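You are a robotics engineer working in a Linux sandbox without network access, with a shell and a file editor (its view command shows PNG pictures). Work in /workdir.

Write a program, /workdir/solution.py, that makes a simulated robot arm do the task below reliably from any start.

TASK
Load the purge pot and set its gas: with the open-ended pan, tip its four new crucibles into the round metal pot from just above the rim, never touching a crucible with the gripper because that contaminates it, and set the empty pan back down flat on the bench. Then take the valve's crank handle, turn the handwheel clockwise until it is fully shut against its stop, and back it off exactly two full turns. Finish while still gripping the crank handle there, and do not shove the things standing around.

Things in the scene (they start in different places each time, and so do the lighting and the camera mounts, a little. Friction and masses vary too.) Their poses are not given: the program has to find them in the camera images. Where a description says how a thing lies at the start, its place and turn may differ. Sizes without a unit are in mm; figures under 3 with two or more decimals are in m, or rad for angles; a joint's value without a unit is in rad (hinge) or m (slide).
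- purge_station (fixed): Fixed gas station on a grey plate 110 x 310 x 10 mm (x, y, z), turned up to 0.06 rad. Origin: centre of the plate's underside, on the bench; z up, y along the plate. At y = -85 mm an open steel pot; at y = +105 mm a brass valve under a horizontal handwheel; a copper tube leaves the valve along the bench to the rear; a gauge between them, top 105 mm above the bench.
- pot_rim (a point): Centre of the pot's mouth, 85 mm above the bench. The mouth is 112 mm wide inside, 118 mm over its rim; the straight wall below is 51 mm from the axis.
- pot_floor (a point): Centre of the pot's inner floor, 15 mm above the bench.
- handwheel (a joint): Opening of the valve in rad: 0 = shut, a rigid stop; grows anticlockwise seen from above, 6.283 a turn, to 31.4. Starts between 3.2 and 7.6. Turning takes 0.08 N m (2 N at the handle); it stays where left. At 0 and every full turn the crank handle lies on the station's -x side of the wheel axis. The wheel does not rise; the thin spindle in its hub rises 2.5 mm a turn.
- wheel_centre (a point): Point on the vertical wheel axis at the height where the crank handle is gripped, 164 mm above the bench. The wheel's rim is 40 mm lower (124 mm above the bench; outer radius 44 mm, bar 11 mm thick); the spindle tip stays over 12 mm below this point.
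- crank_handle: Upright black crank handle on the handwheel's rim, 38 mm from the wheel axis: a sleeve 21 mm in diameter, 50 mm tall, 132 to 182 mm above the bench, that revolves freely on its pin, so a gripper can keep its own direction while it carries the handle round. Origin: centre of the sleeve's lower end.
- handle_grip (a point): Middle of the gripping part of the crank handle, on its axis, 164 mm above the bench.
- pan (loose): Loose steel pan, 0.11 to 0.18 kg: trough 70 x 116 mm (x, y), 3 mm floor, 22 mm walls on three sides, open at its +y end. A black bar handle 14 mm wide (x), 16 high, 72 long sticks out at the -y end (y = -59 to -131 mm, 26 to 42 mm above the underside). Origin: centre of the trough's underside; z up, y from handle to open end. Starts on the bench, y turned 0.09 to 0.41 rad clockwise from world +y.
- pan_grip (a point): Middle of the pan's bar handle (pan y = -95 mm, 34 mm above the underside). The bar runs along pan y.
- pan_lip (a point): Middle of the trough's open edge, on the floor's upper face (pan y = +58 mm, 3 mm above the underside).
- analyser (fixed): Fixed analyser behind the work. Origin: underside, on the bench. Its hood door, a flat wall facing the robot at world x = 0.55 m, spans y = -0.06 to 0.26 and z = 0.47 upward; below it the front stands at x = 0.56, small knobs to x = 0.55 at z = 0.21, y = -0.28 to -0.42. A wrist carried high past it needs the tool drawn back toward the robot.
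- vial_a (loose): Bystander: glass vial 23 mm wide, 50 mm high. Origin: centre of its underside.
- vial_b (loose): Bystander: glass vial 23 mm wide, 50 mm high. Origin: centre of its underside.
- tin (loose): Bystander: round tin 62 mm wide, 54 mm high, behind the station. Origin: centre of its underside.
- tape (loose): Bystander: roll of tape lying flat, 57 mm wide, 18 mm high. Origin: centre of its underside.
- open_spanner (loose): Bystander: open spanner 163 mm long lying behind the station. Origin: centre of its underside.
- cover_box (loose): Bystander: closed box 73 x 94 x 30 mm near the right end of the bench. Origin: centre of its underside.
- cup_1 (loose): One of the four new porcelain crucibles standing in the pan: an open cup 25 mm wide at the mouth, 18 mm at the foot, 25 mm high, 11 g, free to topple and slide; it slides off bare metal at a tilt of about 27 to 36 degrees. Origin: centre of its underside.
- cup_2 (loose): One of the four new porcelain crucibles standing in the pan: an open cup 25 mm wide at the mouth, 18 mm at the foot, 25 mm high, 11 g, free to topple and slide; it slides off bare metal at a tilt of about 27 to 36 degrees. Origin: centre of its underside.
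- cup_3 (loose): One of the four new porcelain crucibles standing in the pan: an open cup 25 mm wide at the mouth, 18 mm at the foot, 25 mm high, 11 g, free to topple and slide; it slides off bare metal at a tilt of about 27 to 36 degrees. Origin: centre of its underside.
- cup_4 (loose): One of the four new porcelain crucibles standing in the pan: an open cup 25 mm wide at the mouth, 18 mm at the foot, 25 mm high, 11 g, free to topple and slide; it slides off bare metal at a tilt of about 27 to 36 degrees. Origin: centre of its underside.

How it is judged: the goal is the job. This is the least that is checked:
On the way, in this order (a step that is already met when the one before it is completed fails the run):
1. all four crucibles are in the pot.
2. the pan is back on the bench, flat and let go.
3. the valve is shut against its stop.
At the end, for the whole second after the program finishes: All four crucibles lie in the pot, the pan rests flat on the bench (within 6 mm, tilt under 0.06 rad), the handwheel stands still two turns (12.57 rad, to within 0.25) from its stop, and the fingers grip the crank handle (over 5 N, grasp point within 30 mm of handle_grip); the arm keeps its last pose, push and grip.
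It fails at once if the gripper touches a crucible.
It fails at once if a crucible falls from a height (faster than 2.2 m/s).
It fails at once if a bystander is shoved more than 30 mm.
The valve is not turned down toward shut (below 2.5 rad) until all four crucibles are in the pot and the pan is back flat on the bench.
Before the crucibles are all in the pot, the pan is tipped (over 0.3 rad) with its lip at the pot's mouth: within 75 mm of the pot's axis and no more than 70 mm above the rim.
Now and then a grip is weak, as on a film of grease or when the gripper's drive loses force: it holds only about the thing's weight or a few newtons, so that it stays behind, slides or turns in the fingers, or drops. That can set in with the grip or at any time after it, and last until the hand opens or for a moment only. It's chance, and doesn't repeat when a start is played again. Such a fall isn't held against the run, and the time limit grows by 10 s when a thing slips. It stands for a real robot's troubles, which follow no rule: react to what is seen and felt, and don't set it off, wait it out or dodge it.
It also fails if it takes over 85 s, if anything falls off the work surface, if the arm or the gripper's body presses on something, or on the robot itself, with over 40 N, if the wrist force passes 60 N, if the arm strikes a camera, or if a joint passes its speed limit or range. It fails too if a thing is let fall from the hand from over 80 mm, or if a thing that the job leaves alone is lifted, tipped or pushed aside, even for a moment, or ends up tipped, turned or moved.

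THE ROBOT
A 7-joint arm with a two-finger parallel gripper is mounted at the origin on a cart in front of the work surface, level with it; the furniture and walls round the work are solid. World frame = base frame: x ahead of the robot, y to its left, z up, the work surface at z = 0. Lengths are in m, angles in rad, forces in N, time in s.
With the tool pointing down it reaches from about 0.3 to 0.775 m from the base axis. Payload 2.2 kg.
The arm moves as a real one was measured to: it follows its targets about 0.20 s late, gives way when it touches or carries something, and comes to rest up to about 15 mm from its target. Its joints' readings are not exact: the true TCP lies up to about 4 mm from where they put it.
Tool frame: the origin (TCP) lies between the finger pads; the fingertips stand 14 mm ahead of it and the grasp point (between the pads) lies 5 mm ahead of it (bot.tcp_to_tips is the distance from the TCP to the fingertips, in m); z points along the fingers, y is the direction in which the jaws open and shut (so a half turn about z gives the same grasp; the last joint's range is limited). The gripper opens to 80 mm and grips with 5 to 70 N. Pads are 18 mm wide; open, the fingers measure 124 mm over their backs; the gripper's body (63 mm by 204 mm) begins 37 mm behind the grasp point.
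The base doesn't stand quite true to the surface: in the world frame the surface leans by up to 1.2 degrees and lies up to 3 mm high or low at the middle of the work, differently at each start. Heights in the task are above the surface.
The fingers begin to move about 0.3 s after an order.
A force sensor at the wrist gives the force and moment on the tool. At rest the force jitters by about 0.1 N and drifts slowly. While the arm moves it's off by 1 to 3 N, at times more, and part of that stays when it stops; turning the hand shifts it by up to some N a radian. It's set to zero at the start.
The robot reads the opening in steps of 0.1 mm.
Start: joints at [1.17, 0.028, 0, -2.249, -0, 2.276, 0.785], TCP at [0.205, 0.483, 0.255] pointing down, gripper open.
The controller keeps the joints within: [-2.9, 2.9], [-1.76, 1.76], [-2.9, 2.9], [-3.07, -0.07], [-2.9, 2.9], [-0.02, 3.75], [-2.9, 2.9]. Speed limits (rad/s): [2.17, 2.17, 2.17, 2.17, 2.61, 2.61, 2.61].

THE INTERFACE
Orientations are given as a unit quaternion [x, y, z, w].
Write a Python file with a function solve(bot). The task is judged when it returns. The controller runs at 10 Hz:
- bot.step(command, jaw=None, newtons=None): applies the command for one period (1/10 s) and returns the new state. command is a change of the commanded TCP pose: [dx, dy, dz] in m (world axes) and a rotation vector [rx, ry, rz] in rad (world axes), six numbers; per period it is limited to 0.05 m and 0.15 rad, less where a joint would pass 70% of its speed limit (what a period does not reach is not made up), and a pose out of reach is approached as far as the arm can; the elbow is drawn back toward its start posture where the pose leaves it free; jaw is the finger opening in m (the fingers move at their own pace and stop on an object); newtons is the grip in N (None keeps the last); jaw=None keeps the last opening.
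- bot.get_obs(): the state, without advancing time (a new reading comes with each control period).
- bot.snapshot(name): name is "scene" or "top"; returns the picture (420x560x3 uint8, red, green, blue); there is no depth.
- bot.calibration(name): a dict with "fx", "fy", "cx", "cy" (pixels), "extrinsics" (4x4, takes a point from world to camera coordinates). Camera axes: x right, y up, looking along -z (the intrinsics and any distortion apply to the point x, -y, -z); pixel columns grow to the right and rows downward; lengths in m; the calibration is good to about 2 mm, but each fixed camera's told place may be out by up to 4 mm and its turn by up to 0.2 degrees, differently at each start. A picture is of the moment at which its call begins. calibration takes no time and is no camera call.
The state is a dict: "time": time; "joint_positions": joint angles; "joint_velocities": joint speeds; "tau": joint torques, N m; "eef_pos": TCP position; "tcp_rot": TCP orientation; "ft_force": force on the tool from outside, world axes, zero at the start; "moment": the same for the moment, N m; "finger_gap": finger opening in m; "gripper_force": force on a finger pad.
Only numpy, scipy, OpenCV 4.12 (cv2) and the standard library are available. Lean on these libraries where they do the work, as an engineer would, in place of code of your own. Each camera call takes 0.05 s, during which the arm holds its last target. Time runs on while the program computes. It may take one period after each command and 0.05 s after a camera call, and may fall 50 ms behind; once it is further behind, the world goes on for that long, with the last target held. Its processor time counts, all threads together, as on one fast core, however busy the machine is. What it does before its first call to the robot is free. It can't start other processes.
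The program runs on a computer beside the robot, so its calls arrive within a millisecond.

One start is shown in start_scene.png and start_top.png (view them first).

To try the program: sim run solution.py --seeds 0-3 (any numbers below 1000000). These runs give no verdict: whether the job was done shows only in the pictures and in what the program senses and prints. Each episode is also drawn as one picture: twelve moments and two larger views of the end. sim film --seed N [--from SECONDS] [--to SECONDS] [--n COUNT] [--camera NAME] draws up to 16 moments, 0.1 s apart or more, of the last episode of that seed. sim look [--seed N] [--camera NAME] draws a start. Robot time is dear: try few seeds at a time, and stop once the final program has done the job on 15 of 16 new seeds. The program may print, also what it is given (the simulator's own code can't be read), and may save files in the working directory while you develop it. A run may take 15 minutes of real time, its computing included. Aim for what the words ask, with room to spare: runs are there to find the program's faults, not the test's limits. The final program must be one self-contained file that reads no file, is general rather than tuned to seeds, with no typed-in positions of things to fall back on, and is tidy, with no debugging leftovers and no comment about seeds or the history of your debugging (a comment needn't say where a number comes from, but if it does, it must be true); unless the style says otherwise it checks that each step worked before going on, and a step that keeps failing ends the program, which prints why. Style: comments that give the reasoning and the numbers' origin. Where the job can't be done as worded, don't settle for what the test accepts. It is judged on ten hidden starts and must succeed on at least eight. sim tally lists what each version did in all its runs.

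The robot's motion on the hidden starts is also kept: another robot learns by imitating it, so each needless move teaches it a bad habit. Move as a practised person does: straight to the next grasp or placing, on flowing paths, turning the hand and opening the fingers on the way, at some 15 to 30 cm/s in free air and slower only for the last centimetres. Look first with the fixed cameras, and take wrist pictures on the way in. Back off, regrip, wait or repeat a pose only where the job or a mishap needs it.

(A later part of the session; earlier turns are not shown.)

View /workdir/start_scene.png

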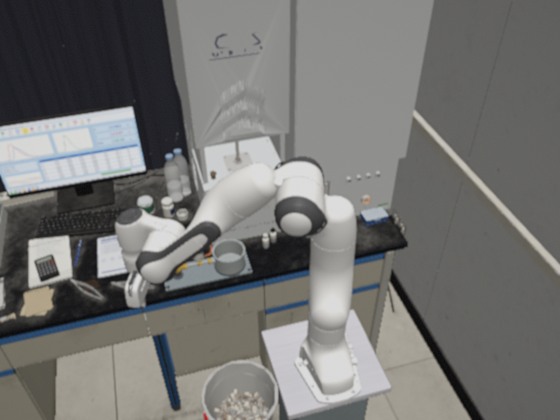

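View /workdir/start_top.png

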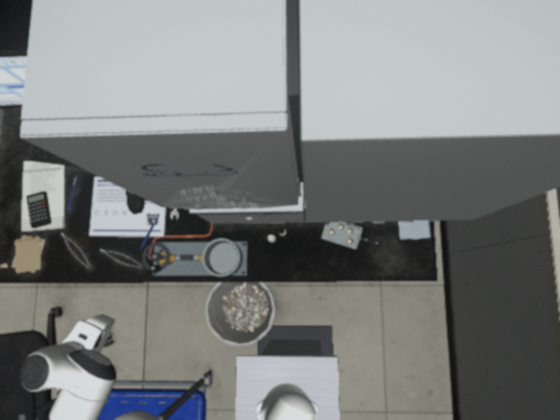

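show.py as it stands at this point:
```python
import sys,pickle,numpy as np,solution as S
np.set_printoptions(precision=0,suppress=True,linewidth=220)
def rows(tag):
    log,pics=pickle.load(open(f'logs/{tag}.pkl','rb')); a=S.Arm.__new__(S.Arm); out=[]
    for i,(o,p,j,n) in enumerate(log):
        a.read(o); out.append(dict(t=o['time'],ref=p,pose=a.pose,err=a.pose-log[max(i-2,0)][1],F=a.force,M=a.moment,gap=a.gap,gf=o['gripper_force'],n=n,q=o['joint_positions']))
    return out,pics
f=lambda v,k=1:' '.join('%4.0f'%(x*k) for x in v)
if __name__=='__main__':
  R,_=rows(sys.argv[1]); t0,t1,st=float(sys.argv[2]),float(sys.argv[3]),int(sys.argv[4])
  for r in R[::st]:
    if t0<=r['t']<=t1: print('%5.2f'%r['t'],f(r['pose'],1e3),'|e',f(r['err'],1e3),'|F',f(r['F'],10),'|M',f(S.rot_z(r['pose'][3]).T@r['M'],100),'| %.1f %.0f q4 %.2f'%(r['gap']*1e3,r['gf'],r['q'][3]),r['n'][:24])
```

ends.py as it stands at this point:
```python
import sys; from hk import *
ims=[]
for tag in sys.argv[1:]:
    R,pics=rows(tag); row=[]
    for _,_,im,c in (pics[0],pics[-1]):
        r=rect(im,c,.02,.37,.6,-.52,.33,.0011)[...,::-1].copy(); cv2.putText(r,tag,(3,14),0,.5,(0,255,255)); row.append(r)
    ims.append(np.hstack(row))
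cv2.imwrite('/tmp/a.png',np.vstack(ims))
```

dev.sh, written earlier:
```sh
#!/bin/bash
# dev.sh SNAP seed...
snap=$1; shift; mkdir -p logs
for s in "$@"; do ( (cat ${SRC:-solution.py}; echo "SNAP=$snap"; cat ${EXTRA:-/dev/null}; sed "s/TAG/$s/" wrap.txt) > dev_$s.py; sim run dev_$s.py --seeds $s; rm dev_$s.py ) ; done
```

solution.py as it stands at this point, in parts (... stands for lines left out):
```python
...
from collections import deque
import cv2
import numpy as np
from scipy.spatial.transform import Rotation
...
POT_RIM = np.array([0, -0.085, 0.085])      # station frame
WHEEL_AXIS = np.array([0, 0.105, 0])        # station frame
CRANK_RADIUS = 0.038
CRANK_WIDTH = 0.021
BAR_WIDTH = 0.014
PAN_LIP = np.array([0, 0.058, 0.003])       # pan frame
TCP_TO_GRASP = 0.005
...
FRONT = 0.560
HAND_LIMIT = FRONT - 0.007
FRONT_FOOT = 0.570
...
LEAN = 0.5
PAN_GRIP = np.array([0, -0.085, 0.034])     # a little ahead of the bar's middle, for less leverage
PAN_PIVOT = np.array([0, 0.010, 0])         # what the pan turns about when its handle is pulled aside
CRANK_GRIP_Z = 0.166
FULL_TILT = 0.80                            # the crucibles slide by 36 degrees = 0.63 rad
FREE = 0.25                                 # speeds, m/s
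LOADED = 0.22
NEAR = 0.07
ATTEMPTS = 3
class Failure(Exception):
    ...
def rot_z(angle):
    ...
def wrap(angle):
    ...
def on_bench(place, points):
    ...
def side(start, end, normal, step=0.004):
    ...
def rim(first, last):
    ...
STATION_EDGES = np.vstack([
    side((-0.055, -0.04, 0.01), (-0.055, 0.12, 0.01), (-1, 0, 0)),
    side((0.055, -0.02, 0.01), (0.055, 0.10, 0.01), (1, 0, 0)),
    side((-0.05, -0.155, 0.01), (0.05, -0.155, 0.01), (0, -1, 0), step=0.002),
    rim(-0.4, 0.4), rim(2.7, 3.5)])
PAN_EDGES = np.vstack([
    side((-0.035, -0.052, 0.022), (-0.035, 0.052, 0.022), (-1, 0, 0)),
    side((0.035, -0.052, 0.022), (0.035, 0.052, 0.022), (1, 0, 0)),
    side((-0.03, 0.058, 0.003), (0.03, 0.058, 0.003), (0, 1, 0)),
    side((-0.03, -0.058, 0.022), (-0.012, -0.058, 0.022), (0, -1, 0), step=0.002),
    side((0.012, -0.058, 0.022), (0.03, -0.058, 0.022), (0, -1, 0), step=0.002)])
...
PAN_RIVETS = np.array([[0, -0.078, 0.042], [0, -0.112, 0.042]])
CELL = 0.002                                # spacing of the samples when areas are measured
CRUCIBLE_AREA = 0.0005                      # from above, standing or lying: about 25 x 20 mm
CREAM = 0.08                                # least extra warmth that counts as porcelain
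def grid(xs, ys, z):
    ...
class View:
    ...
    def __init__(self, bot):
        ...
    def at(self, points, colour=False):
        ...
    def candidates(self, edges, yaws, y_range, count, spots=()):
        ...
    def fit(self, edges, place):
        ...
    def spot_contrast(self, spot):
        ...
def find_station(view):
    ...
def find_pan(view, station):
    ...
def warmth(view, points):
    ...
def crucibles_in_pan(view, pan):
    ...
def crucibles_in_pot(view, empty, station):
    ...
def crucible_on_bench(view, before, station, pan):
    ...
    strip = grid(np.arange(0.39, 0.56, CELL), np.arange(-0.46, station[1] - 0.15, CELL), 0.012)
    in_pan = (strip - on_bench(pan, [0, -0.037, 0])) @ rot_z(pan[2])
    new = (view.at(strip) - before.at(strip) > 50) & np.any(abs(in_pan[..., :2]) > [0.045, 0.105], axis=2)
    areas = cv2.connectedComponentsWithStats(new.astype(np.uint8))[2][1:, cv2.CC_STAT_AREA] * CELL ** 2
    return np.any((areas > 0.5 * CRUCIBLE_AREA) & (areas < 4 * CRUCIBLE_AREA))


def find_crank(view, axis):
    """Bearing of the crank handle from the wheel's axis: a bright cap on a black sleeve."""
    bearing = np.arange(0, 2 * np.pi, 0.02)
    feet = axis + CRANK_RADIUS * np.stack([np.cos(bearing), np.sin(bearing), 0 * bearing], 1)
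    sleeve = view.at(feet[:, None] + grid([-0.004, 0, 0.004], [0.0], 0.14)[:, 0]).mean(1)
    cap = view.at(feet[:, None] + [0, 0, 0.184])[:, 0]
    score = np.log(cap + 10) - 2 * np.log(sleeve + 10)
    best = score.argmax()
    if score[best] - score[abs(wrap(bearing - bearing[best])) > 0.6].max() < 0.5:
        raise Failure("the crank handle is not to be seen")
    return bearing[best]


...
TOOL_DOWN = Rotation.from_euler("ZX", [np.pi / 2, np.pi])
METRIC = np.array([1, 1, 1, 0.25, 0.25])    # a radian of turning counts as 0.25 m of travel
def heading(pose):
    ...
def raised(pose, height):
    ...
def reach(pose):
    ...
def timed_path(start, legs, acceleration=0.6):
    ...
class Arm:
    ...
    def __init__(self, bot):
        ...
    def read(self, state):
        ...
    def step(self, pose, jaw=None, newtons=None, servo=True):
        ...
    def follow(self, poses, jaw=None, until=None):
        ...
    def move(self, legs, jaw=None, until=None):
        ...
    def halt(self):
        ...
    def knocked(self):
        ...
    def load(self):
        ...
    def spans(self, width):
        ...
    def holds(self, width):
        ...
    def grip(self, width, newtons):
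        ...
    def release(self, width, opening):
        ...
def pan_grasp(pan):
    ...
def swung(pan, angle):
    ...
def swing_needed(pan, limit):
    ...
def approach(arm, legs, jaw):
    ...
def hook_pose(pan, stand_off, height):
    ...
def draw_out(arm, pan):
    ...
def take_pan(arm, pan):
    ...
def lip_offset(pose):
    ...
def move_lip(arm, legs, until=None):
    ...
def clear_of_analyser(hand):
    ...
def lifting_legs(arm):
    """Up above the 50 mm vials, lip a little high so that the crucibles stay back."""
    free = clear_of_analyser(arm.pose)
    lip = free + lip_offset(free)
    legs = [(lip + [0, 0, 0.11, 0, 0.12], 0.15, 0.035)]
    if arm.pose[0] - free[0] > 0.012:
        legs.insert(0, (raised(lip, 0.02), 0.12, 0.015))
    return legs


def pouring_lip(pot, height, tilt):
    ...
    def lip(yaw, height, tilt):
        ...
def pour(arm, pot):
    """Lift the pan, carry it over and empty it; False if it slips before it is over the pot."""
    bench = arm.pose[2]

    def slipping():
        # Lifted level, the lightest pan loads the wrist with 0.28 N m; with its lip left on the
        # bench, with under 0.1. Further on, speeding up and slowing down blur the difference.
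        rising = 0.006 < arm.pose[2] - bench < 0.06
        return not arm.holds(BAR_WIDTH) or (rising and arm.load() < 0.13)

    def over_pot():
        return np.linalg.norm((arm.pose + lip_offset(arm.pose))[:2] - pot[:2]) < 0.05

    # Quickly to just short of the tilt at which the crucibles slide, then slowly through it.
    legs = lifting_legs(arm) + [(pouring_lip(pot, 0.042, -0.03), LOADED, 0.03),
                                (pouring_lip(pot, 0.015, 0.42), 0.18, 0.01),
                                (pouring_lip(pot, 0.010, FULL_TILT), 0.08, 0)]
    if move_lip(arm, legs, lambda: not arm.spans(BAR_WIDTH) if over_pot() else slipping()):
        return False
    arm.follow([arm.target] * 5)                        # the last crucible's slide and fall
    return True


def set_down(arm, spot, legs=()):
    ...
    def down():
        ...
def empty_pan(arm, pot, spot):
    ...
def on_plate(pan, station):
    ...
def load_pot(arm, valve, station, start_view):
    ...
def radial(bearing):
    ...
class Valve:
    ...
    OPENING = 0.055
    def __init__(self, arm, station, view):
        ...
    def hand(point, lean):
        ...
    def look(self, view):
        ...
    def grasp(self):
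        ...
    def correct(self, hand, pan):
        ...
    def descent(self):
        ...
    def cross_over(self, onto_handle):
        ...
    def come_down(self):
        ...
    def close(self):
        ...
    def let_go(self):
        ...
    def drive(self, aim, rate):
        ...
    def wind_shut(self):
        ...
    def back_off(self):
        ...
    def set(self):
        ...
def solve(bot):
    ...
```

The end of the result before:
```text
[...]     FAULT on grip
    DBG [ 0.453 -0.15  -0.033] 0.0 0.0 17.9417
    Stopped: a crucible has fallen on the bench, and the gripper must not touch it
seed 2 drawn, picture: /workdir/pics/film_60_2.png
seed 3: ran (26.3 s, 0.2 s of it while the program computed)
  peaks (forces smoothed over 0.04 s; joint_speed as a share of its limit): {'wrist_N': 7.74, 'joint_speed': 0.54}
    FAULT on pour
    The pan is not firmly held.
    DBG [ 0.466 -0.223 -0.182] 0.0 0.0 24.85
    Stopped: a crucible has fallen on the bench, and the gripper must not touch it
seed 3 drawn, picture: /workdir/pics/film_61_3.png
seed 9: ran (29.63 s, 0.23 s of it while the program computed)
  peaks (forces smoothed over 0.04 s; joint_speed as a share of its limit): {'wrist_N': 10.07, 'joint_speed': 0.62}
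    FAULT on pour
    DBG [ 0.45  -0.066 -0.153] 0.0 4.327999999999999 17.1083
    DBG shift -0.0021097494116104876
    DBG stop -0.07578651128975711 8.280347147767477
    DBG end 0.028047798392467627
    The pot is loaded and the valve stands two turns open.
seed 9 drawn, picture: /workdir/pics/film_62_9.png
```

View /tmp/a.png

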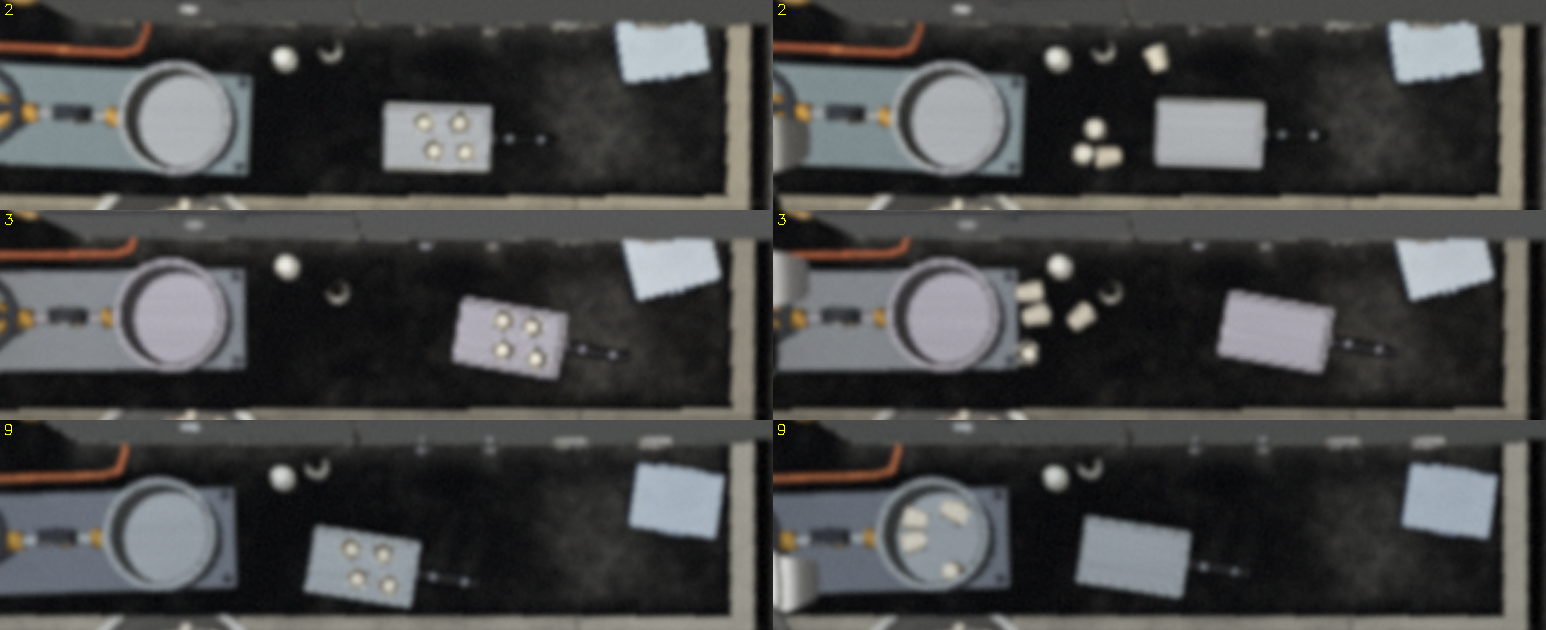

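```bash
cd /workdir; python3 show.py 2 5.3 9.6 1; echo; python3 show.py 3 7 11 1; sim film --seed 2 --from 5.7 --to 7.9 --n 12 --camera top
```

```text
 5.34  450 -236   29  -11  508 |e    3   -1   -5   17    8 |F   -4   -1    4 |M   -0    9    3 | 17.3 0 q4 -2.10 grip<take_pan<load_pot
 5.44  450 -236   29  -12  508 |e    3   -1   -5   16    8 |F  -11   -2   25 |M   14   19   11 | 15.4 50 q4 -2.10 grip<take_pan<load_pot
 5.54  450 -236   29  -12  509 |e    4   -1   -5   16    9 |F   -8    0   12 |M   10   10    4 | 14.2 50 q4 -2.10 grip<take_pan<load_pot
 5.64  451 -236   29  -12  511 |e    4   -1   -5   16   11 |F   -8    3   13 |M   12   16    9 | 14.2 50 q4 -2.10 grip<take_pan<load_pot
 5.74  451 -237   29  -12  511 |e    4   -1   -5   16   11 |F   -4    1    7 |M    6   10    5 | 14.2 50 q4 -2.10 move_lip<pour<empty_pan
 5.84  451 -237   29  -14  511 |e    4   -1   -5   14   11 |F   -3   -0   -7 |M  -17    4    3 | 14.2 50 q4 -2.10 move_lip<pour<empty_pan
 5.94  451 -237   31  -17  510 |e    4   -2   -5   11    7 |F   -5    0  -18 |M  -17    8    3 | 14.0 50 q4 -2.10 move_lip<pour<empty_pan
 6.04  452 -239   36  -19  509 |e    5   -3   -7    8   -5 |F   -4    7  -18 |M  -29    4   -1 | 14.0 50 q4 -2.10 move_lip<pour<empty_pan
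 6.14  452 -239   45  -18  518 |e    6   -3   -9    6  -11 |F   -2    0  -23 |M  -26    4   -2 | 14.0 50 q4 -2.10 move_lip<pour<empty_pan
 6.24  451 -239   58  -17  537 |e    6   -3   -7    5  -10 |F   -2   -6  -20 |M  -25    3   -2 | 14.0 50 q4 -2.10 move_lip<pour<empty_pan
 6.34  450 -240   73  -15  558 |e    5   -2   -4    5   -5 |F   -1   12  -20 |M  -25    4   -2 | 14.0 50 q4 -2.10 move_lip<pour<empty_pan
 6.44  448 -240   87  -14  579 |e    3   -3   -1    4   -2 |F    5   -6  -12 |M  -39    6    1 | 14.0 50 q4 -2.10 move_lip<pour<empty_pan
 6.54  446 -240  101  -16  597 |e    2   -2    1    0   -1 |F   14  -11  -13 |M  -30    5    0 | 14.0 50 q4 -2.10 move_lip<pour<empty_pan
 6.64  445 -237  111  -24  608 |e    2   -3    0   -2   -4 |F   -7  -13  -17 |M  -27    4   -1 | 14.0 50 q4 -2.11 move_lip<pour<empty_pan
 6.74  442 -230  118  -36  612 |e    2   -3   -1   -0   -7 |F   16  -12  -12 |M  -28    1   -2 | 14.0 50 q4 -2.13 move_lip<pour<empty_pan
 6.84  438 -217  123  -54  617 |e    1   -1   -2    3   -1 |F   13   -8   -5 |M  -23    7    3 | 14.0 50 q4 -2.17 move_lip<pour<empty_pan
 6.94  435 -199  127  -82  617 |e    1   -1   -1    9    7 |F   10   -3   -3 |M  -24    4    0 | 14.0 50 q4 -2.22 move_lip<pour<empty_pan
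 7.04  433 -179  130 -116  611 |e    3   -2   -2   13   11 |F    3    7  -13 |M  -23    2    0 | 14.0 50 q4 -2.28 move_lip<pour<empty_pan
 7.14  430 -158  133 -153  602 |e    5   -0   -2   13   11 |F   27   -6   -3 |M  -22    1   -1 | 14.0 50 q4 -2.35 move_lip<pour<empty_pan
 7.24  426 -136  136 -193  590 |e    5    2   -1   11    9 |F    7  -10   -4 |M  -19    1   -2 | 14.0 50 q4 -2.42 move_lip<pour<empty_pan
 7.34  421 -113  140 -233  576 |e    4    4   -1    8    5 |F  -15    1  -12 |M  -18    2   -0 | 14.0 50 q4 -2.49 move_lip<pour<empty_pan
 7.44  415  -92  144 -273  563 |e    2    5    0    5    2 |F   -0  -12   -9 |M  -15    3    0 | 14.0 50 q4 -2.55 move_lip<pour<empty_pan
 7.54  409  -71  147 -311  550 |e    0    4    1    5   -1 |F   -2    5  -10 |M  -12    4    1 | 14.0 50 q4 -2.61 move_lip<pour<empty_pan
 7.64  404  -54  151 -343  533 |e   -2    2    1    8   -9 |F    1    0   -8 |M  -10    6    2 | 14.0 50 q4 -2.66 move_lip<pour<empty_pan
 7.74  400  -42  154 -367  507 |e   -4   -0    2    9  -17 |F   -4   -2  -19 |M  -17    9    6 | 14.0 50 q4 -2.69 move_lip<pour<empty_pan
 7.84  398  -33  158 -393  480 |e   -4   -0    2   -2  -12 |F  -14  -16  -22 |M  -12    5   -0 | 14.0 50 q4 -2.72 move_lip<pour<empty_pan
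 7.94  398  -26  163 -409  439 |e   -4   -0    2  -10   -3 |F  -12   -3  -14 |M  -14    4    1 | 14.0 50 q4 -2.73 move_lip<pour<empty_pan
 8.04  400  -22  168 -414  382 |e   -4    1    2  -14    6 |F   -6    6  -11 |M  -14    3   -0 | 14.0 50 q4 -2.73 move_lip<pour<empty_pan
 8.14  401  -18  173 -413  315 |e   -4    1    2  -13    8 |F    1   -6   -5 |M  -11   -2   -3 | 14.0 50 q4 -2.73 move_lip<pour<empty_pan
 8.24  401  -14  178 -410  242 |e   -6    2    1  -10    4 |F   -2   -1  -14 |M  -13    2    0 | 14.0 50 q4 -2.73 move_lip<pour<empty_pan
 8.34  402   -8  182 -407  171 |e   -6    3    1   -7    1 |F   -3    0   -7 |M  -10    4   -0 | 14.0 50 q4 -2.73 move_lip<pour<empty_pan
 8.44  405   -2  186 -405  111 |e   -5    4    0   -5    7 |F   10   -7  -13 |M   -4    1   -1 | 14.0 50 q4 -2.72 move_lip<pour<empty_pan
 8.54  407    2  189 -405   68 |e   -5    5   -0   -5   13 |F    8    6  -15 |M    2    2   -1 | 14.0 50 q4 -2.71 move_lip<pour<empty_pan
 8.64  409    4  193 -406   31 |e   -4    3    0   -6    9 |F    9   -7  -14 |M   -1    2    0 | 14.0 50 q4 -2.69 move_lip<pour<empty_pan
 8.74  410    4  197 -407   -4 |e   -4    1    1   -7    5 |F    9   -2  -20 |M   -4    1    0 | 14.0 50 q4 -2.67 move_lip<pour<empty_pan
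 8.84  411    4  201 -408  -38 |e   -4   -2    2   -8    2 |F   -6   -6   -7 |M   -3    1    0 | 14.0 50 q4 -2.66 move_lip<pour<empty_pan
 8.94  413    5  205 -409  -71 |e   -4   -4    3   -9    0 |F   -2   -2  -16 |M   -2   -0    0 | 14.0 50 q4 -2.64 move_lip<pour<empty_pan
 9.04  414    7  208 -409 -103 |e   -4   -5    4   -9   -0 |F   -2   -7   -9 |M   -3   -1   -1 | 14.0 50 q4 -2.62 move_lip<pour<empty_pan
 9.14  415   11  211 -408 -134 |e   -4   -4    4   -8   -0 |F    4  -14  -14 |M   -0   -0   -2 | 14.0 50 q4 -2.60 move_lip<pour<empty_pan
 9.24  417   16  213 -406 -165 |e   -4   -2    3   -6    1 |F    4    2  -17 |M    2    0   -0 | 14.0 50 q4 -2.59 move_lip<pour<empty_pan
 9.34  418   21  214 -404 -195 |e   -4   -1    2   -4    1 |F    5    4   -5 |M    5    1   -0 | 14.0 50 q4 -2.56 move_lip<pour<empty_pan
 9.44  420   25  216 -403 -226 |e   -3    0    1   -3    2 |F    7   -2   -9 |M    5    1   -1 | 14.0 50 q4 -2.54 move_lip<pour<empty_pan
 9.54  422   28  217 -402 -255 |e   -2   -0    1   -2    4 |F    2   -6  -18 |M    4    0   -1 | 14.0 50 q4 -2.52 move_lip<pour<empty_pan

 7.05  441 -307  119 -181  613 |e    2   -3   -1    1   -6 |F    9  -15  -16 |M  -46   -2   -7 | 13.6 69 q4 -1.99 move_lip<pour<empty_pan
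 7.15  438 -291  122 -195  618 |e    1   -2   -2    5   -0 |F   13   -9  -34 |M  -42    5    0 | 13.6 69 q4 -2.04 move_lip<pour<empty_pan
 7.25  436 -272  124 -215  618 |e    2   -3   -3   11    7 |F    2   -6  -21 |M  -39    3   -0 | 13.6 69 q4 -2.10 move_lip<pour<empty_pan
 7.35  434 -250  126 -241  616 |e    4   -2   -3   13   11 |F   -3   -5  -19 |M  -39    2   -2 | 13.6 69 q4 -2.17 move_lip<pour<empty_pan
 7.45  431 -226  129 -270  610 |e    6   -1   -3   12   12 |F    1   -1  -18 |M  -38    0   -4 | 13.6 69 q4 -2.25 move_lip<pour<empty_pan
 7.55  427 -202  132 -300  601 |e    6    1   -2   10   10 |F    7  -10  -33 |M  -36    1   -4 | 13.6 69 q4 -2.33 move_lip<pour<empty_pan
 7.65  422 -178  136 -331  592 |e    4    4   -0    7    8 |F   -3   -4  -14 |M  -16   -4   -9 | 14.0 5 q4 -2.41 move_lip<pour<empty_pan
 7.75  416 -155  139 -359  578 |e    2    4    1    8    2 |F   -7   20  -22 |M  -10    2   -7 | 13.9 5 q4 -2.48 move_lip<set_down<empty_
 7.85  412 -148  143 -351  567 |e    1  -11    2   43   -2 |F   -6   28   -8 |M   22   23   15 | 13.9 5 q4 -2.50 move_lip<set_down<empty_
 7.95  413 -164  147 -344  559 |e  -10   16   11  -16  -31 |F   -9   18   -6 |M  -10    9    3 | 13.9 5 q4 -2.48 move_lip<set_down<empty_
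 8.05  414 -189  150 -332  560 |e  -10    0   14  -15  -25 |F    0   -6   -8 |M  -17    5   -1 | 13.9 5 q4 -2.43 move_lip<set_down<empty_
 8.15  417 -214  150 -316  561 |e   -9  -11   14  -15  -16 |F   -4  -10   -4 |M  -25    2   -4 | 13.9 5 q4 -2.37 move_lip<set_down<empty_
 8.25  421 -235  147 -293  557 |e   -8  -12   10  -16   -8 |F  -15    0  -15 |M  -26    5   -2 | 13.9 5 q4 -2.31 move_lip<set_down<empty_
 8.35  426 -252  143 -265  548 |e   -7   -6    5  -16   -3 |F    4   -4  -11 |M  -25    5   -1 | 13.9 5 q4 -2.25 move_lip<set_down<empty_
 8.45  432 -267  138 -236  537 |e   -4    2    0  -16    0 |F    2   -5  -16 |M  -22    3   -0 | 13.9 5 q4 -2.18 move_lip<set_down<empty_
 8.55  438 -282  135 -210  526 |e   -1    7   -3  -14    1 |F   11   -1  -17 |M  -20    1   -2 | 13.9 5 q4 -2.13 move_lip<set_down<empty_
 8.65  442 -296  132 -191  517 |e    1    6   -3  -11    0 |F    9    5   -4 |M  -19   -2   -4 | 13.9 5 q4 -2.08 move_lip<set_down<empty_
 8.75  443 -308  125 -178  511 |e    1    3   -1   -9   -1 |F   -3   -5   -1 |M   -5    4    2 | 13.9 5 q4 -2.04 move_lip<set_down<empty_
 8.85  443 -315  115 -171  513 |e    0   -0    2   -8    4 |F   -2  -10    3 |M   -9   -4   -5 | 13.9 5 q4 -2.02 move_lip<set_down<empty_
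 8.95  441 -318  101 -169  521 |e   -2   -2    5   -7   13 |F    5   -9    2 |M   -4    0   -2 | 13.9 5 q4 -2.00 move_lip<set_down<empty_
 9.05  439 -319   84 -168  523 |e   -4   -3    5   -6   15 |F    2    4  -12 |M  -10    2   -1 | 13.9 5 q4 -1.99 move_lip<set_down<empty_
 9.15  439 -317   66 -166  521 |e   -4   -1    3   -5   12 |F    7   -7  -14 |M  -12    4    0 | 13.9 5 q4 -1.99 move_lip<set_down<empty_
 9.25  440 -315   51 -165  518 |e   -2    1   -1   -3   10 |F   -5   -0  -11 |M  -11    2    0 | 13.9 5 q4 -1.98 move_lip<set_down<empty_
 9.35  442 -314   42 -163  515 |e   -0    2   -5   -1    7 |F   -6   -1  -15 |M  -10    2    1 | 13.9 5 q4 -1.98 move_lip<set_down<empty_
 9.45  444 -314   38 -162  514 |e    1    2   -5    0    6 |F   -5   -3   -8 |M   -5    6    3 | 13.9 5 q4 -1.98 move_lip<set_down<empty_
 9.55  445 -315   37 -161  514 |e    2    1   -3    0    6 |F   -0   -1   -4 |M   -0    6    0 | 13.9 5 q4 -1.97 move_lip<set_down<empty_
 9.65  444 -316   37 -162  514 |e    2   -0    1   -1    6 |F   -2    1   -4 |M    4    6   -0 | 13.9 5 q4 -1.97 move_lip<set_down<empty_
 9.75  444 -317   37 -163  514 |e    1   -1    5   -1    6 |F    2    3   24 |M   33    5    1 | 13.9 5 q4 -1.97 move_lip<set_down<empty_
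 9.85  444 -318   35 -163  511 |e    1   -3    7   -1    3 |F   -4  -14   40 |M   23    5    1 | 13.9 5 q4 -1.97 move_lip<set_down<empty_
 9.95  444 -320   33 -162  507 |e    1   -4    9   -1   -2 |F   -1  -17   45 |M   18    1   -3 | 13.9 5 q4 -1.97 move_lip<set_down<empty_
10.05  443 -320   29 -162  504 |e    0   -4    8   -1   -4 |F   -1   -8   21 |M   10   -2   -4 | 13.9 5 q4 -1.97 release<set_down<empty_p
10.15  443 -320   26 -160  505 |e    0   -4   10    2   -3 |F   -6    3    6 |M   25   14    7 | 13.9 5 q4 -1.97 release<set_down<empty_p
10.25  444 -320   27 -155  504 |e    1   -0   -6    8   -3 |F   -1   -5   -8 |M  -10    5    1 | 13.9 5 q4 -1.96 release<set_down<empty_p
10.35  445 -321   28 -151  503 |e    1   -1   -5   11   -4 |F   -4   -3   -4 |M   -3    3   -2 | 20.1 0 q4 -1.96 release<set_down<empty_p
10.45  445 -321   28 -149  503 |e    2   -1   -5   13   -4 |F   -5   -2   -5 |M   -3    3   -1 | 29.6 0 q4 -1.96 move<empty_pan<load_pot
10.55  445 -321   28 -148  504 |e    2   -1   -5   14   -3 |F   -5    0   -4 |M   -3    3   -1 | 38.1 0 q4 -1.96 move<empty_pan<load_pot
10.65  446 -321   28 -147  505 |e    3   -3   -3   15   -2 |F   -7   -1  -10 |M   -3    3   -1 | 39.8 0 q4 -1.96 grip<empty_pan<load_pot
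10.75  446 -320   29 -145  506 |e    4   -4   -0   16   -2 |F    0   -1   -8 |M   -3    3   -1 | 40.0 0 q4 -1.96 grip<empty_pan<load_pot
10.85  447 -320   29 -144  507 |e    4   -4   -0   18   -1 |F    1   -2   -4 |M   -3    3   -3 | 40.0 0 q4 -1.96 grip<empty_pan<load_pot
10.95  446 -319   29 -145  508 |e    3   -3   -1   17   -0 |F   -1   -0   -5 |M   -3    3   -2 | 33.8 0 q4 -1.96 grip<empty_pan<load_pot
picture: /workdir/pics/part_2_2.png
```

```bash
cd /workdir; python3 - <<'E'
s=open('solution.py').read()
def rep(a,b):
    global s
    assert s.count(a)==1,(s.count(a),a); s=s.replace(a,b)
rep('''def find_crank(''','''def lip_error(view, lip):
    """How far ahead of where it should be the pan's open edge shows, or None if it does not show."""
    along = np.arange(-0.03, 0.016, 0.001)
    patch = lip[:3] + grid(np.arange(-0.028, 0.029, 0.004), along, 0.0) @ rot_z(lip[3]).T
    fall = -np.gradient(np.median(view.at(patch), axis=0))
    peak = np.maximum(fall - 0.6 * fall.max(), 0)
    return peak @ along / peak.sum() if fall.max() > 3 else None


def find_crank(''')
rep('''    legs = [(lip + [0, 0, 0.11, 0, 0.12], 0.15, 0.035)]
    if arm.pose[0] - free[0] > 0.012:
        legs.insert(0, (raised(lip, 0.02), 0.12, 0.015))
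    return legs
''','''    # The first centimetres are slow, so that a slip is caught before the crucibles can slide.
    if arm.pose[0] - free[0] > 0.012:
        legs = [(raised(lip, 0.015), 0.12, 0.01), (raised(lip, 0.045), 0.08, 0.005)]
    else:
        legs = [(raised(lip, 0.04), 0.08, 0.005)]
    return legs + [(lip + [0, 0, 0.11, 0, 0.12], 0.18, 0.035)]


class LiftWatch:
    """Tells whether the pan comes up with the hand, by the wrist's load and by its lip."""

    def __init__(self, arm):
        self.arm = arm
        self.bench = arm.pose[2]
        self.sightings = []                 # (hand's height, lip error)
        self.lip_drawn_back()

    def lip_drawn_back(self):
        """Compares two looks 25 mm of rise apart. A lip left on the bench draws back 8 mm in that."""
        hand = self.arm.pose
        lip = hand + lip_offset(hand)
        due = not self.sightings or (len(self.sightings) == 1 and hand[2] > self.sightings[0][0] + 0.025)
        if not due or lip[0] > FRONT_FOOT - 0.02:
            return False
        self.sightings.append((hand[2], lip_error(View(self.arm.bot), lip)))
        errors = [error for _, error in self.sightings if error is not None]
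        print("DBG lip", np.round(errors, 4), round(hand[2] - self.bench, 3), round(self.arm.load(), 2))
        return len(errors) == 2 and errors[0] - errors[1] > 0.004

    def slipping(self):
        # Lifted level, the lightest pan loads the wrist with 0.28 N m; with its lip left on the
        # bench, with about half that. Higher up, speeding and slowing blur the difference.
        rising = 0.008 < self.arm.pose[2] - self.bench < 0.05
        return (not self.arm.holds(BAR_WIDTH) or (rising and self.arm.load() < 0.19)
                or self.lip_drawn_back())
''')
a=s.index("    bench = arm.pose[2]\n\n    def slipping"); b=s.index("    def over_pot")
s=s[:a]+"    watch = LiftWatch(arm)\n\n"+s[b:]
rep("else slipping())","else watch.slipping())")
open('solution.py','w').write(s)
E
EXTRA=fA.txt ./dev.sh 0 2 | grep -v -E "1 run|printed";  EXTRA=fA.txt ./dev.sh 0 27 | grep -v -E "1 run|printed"; python3 ends.py 2 27; python3 show.py 2 5.6 9 1
```

View /tmp/a.png

```text
seed 2: ran (26.85 s, 0.15 s of it while the program computed)
  peaks (forces smoothed over 0.04 s; joint_speed as a share of its limit): {'wrist_N': 11.6, 'joint_speed': 0.57}
    FAULT on grip
    DBG lip [0.0016] 0.0 -0.12
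    DBG lip [ 0.0016 -0.0093] 0.033 0.25
    The pan is not firmly held.
    DBG lip [0.0047] 0.0 0.1
    DBG lip [ 0.0047 -0.0025] 0.037 0.21
    The pan is not firmly held.
    DBG lip [0.0092] 0.0 0.17
    DBG lip [0.0092 0.011 ] 0.026 0.23
    DBG [ 0.453 -0.143 -0.029] 0.0 0.0 25.4417
    Stopped: a crucible has fallen on the bench, and the gripper must not touch it
seed 2 drawn, picture: /workdir/pics/film_63_2.png
seed 27: ran (30.12 s, 0.17 s of it while the program computed)
  peaks (forces smoothed over 0.04 s; joint_speed as a share of its limit): {'wrist_N': 8.81, 'joint_speed': 0.54}
    FAULT on grip
    DBG lip [0.0034] 0.0 0.14
    DBG lip [ 0.0034 -0.0094] 0.032 0.19
    The pan is not firmly held.
    DBG lip [0.0018] 0.0 0.01
    The pan is not firmly held.
    DBG lip [0.0015] 0.0 0.05
    DBG lip [0.0015 0.0033] 0.038 0.2
    DBG [ 0.487 -0.181 -0.811] 0.0 0.0 28.675
    Stopped: a crucible has fallen on the bench, and the gripper must not touch it
seed 27 drawn, picture: /workdir/pics/film_64_27.png
 5.64  451 -236   29  -12  511 |e    4   -1   -5   16   11 |F   -8    3   13 |M   12   16    9 | 14.2 50 q4 -2.10 grip<take_pan<load_pot
 5.79  451 -237   29  -12  512 |e    4   -1   -5   16   12 |F   -4    3    5 |M    6    9    4 | 14.2 50 q4 -2.10 move_lip<pour<empty_pan
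 5.89  451 -237   29  -14  510 |e    4   -2   -5   14   10 |F   -1   -3   -9 |M  -14    5    1 | 14.2 50 q4 -2.10 move_lip<pour<empty_pan
 5.99  451 -237   31  -16  507 |e    4   -2   -6   11    7 |F   -1    2  -19 |M  -19    7    1 | 14.0 50 q4 -2.10 move_lip<pour<empty_pan
 6.09  451 -238   36  -16  502 |e    5   -3   -8    8   -1 |F   -5   -1  -19 |M  -24    5   -0 | 14.0 50 q4 -2.10 move_lip<pour<empty_pan
 6.19  451 -239   43  -15  496 |e    6   -4   -8    6   -9 |F   -1   -2  -18 |M  -25    3   -1 | 14.0 50 q4 -2.11 move_lip<pour<empty_pan
 6.29  450 -240   52  -12  495 |e    6   -4   -7    5  -13 |F    6   -5  -20 |M  -26    3   -1 | 14.0 50 q4 -2.12 move_lip<pour<empty_pan
 6.39  448 -239   62  -10  505 |e    5   -2   -4    4   -5 |F   -2    4  -30 |M  -25    4   -0 | 14.0 50 q4 -2.13 move_lip<pour<empty_pan
 6.54  446 -238   79   -8  534 |e    3   -1    4    4   10 |F   10    0   -2 |M   -5    9    4 | 14.0 50 q4 -2.13 move_lip<set_down<empty_
 6.64  445 -241   82   -8  527 |e    2   -3   -5    4  -23 |F   -6  -11    8 |M    0    4   -4 | 14.0 50 q4 -2.13 move_lip<set_down<empty_
 6.74  445 -241   74   -9  510 |e   -3   -2   15    1    4 |F   12   -8    5 |M   -5    7   -0 | 14.0 50 q4 -2.14 move_lip<set_down<empty_
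 6.84  446 -238   62   -8  500 |e   -3    1    6    2   -6 |F   14   -4    4 |M   -5    4   -3 | 14.0 50 q4 -2.14 move_lip<set_down<empty_
 6.94  445 -233   50   -9  499 |e   -3    6   -2    1   -8 |F    8    3   -1 |M   -3    0   -1 | 14.0 50 q4 -2.14 move_lip<set_down<empty_
 7.04  444 -230   42  -11  502 |e   -5    8   -6   -1   -5 |F    0    9   -9 |M   -2    1   -1 | 14.0 50 q4 -2.14 move_lip<set_down<empty_
 7.14  444 -231   38  -14  505 |e   -5    8   -6   -3   -2 |F    8    7   -3 |M    5    3    4 | 14.0 50 q4 -2.13 move_lip<set_down<empty_
 7.24  444 -234   38  -16  506 |e   -4    5   -2   -5   -1 |F   -1   -1   -2 |M   -1    2    3 | 14.0 50 q4 -2.13 move_lip<set_down<empty_
 7.34  445 -237   38  -17  506 |e   -3    1    2   -6   -2 |F   -8    2   -7 |M   -8    4    2 | 14.0 50 q4 -2.12 move_lip<set_down<empty_
 7.44  446 -239   37  -18  507 |e   -3   -1    4   -6   -1 |F   -1   -4    2 |M    3    7    4 | 14.0 50 q4 -2.11 move_lip<set_down<empty_
 7.54  446 -240   33  -17  507 |e   -2   -1    5   -6   -2 |F   -2   -6    2 |M   -3    5    1 | 14.0 50 q4 -2.11 move_lip<set_down<empty_
 7.64  447 -239   28  -17  506 |e   -2   -1    4   -5   -3 |F   -6  -18   51 |M   29   16    8 | 14.0 5 q4 -2.11 release<set_down<empty_p
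 7.74  447 -240   28  -14  507 |e   -1   -1    8   -2   -3 |F    2   -0   -7 |M   -7    5   -1 | 14.0 5 q4 -2.10 release<set_down<empty_p
 7.84  447 -240   28  -12  508 |e    1    0   -5    5    1 |F   -3   -2  -10 |M  -12    4   -2 | 14.0 5 q4 -2.10 release<set_down<empty_p
 7.94  447 -240   28  -11  509 |e    1    0   -5    6    2 |F   -0   -3   -2 |M   -2    4   -0 | 20.1 0 q4 -2.10 release<set_down<empty_p
 8.04  447 -240   28  -11  509 |e    1    0   -4    6    2 |F    1   -1    0 |M   -3    4   -0 | 29.7 0 q4 -2.10 move<empty_pan<load_pot
 8.14  447 -240   29  -11  510 |e    1    0   -4    7    3 |F   -1   -2    1 |M   -2    4   -0 | 38.1 0 q4 -2.10 move<empty_pan<load_pot
 8.24  448 -239   29  -10  511 |e    0    0   -2    5    2 |F   -2   -0   -1 |M   -2    4   -0 | 39.8 0 q4 -2.10 grip<empty_pan<load_pot
 8.34  448 -239   29  -10  511 |e   -0    0    0    2    0 |F   -1   -1   -1 |M   -2    3   -1 | 40.0 0 q4 -2.10 grip<empty_pan<load_pot
 8.44  448 -239   29  -10  510 |e   -0    0    0    2   -0 |F    3   -4   -1 |M   -2    3    0 | 40.0 0 q4 -2.10 grip<empty_pan<load_pot
 8.54  449 -238   29  -10  510 |e    0    0    0    2   -0 |F    3   -2   -1 |M   -2    4   -1 | 33.8 0 q4 -2.10 grip<empty_pan<load_pot
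 8.64  449 -239   30  -10  510 |e    0    0    1    2   -0 |F    2   -6   -2 |M   -2    3   -1 | 24.3 0 q4 -2.10 grip<empty_pan<load_pot
 8.74  449 -239   30  -10  510 |e    0    0    1    2   -0 |F    2   -3   -4 |M   -2    7    2 | 14.4 0 q4 -2.10 grip<empty_pan<load_pot
 8.84  449 -239   30  -11  510 |e    0   -0    1    1   -0 |F    1   -3   -7 |M  -11    6   -1 | 13.6 70 q4 -2.10 grip<empty_pan<load_pot
 8.94  449 -239   30  -11  510 |e    0   -0    1    1   -1 |F    2   -3   -9 |M  -10    5   -0 | 13.6 60 q4 -2.10 grip<empty_pan<load_pot
```

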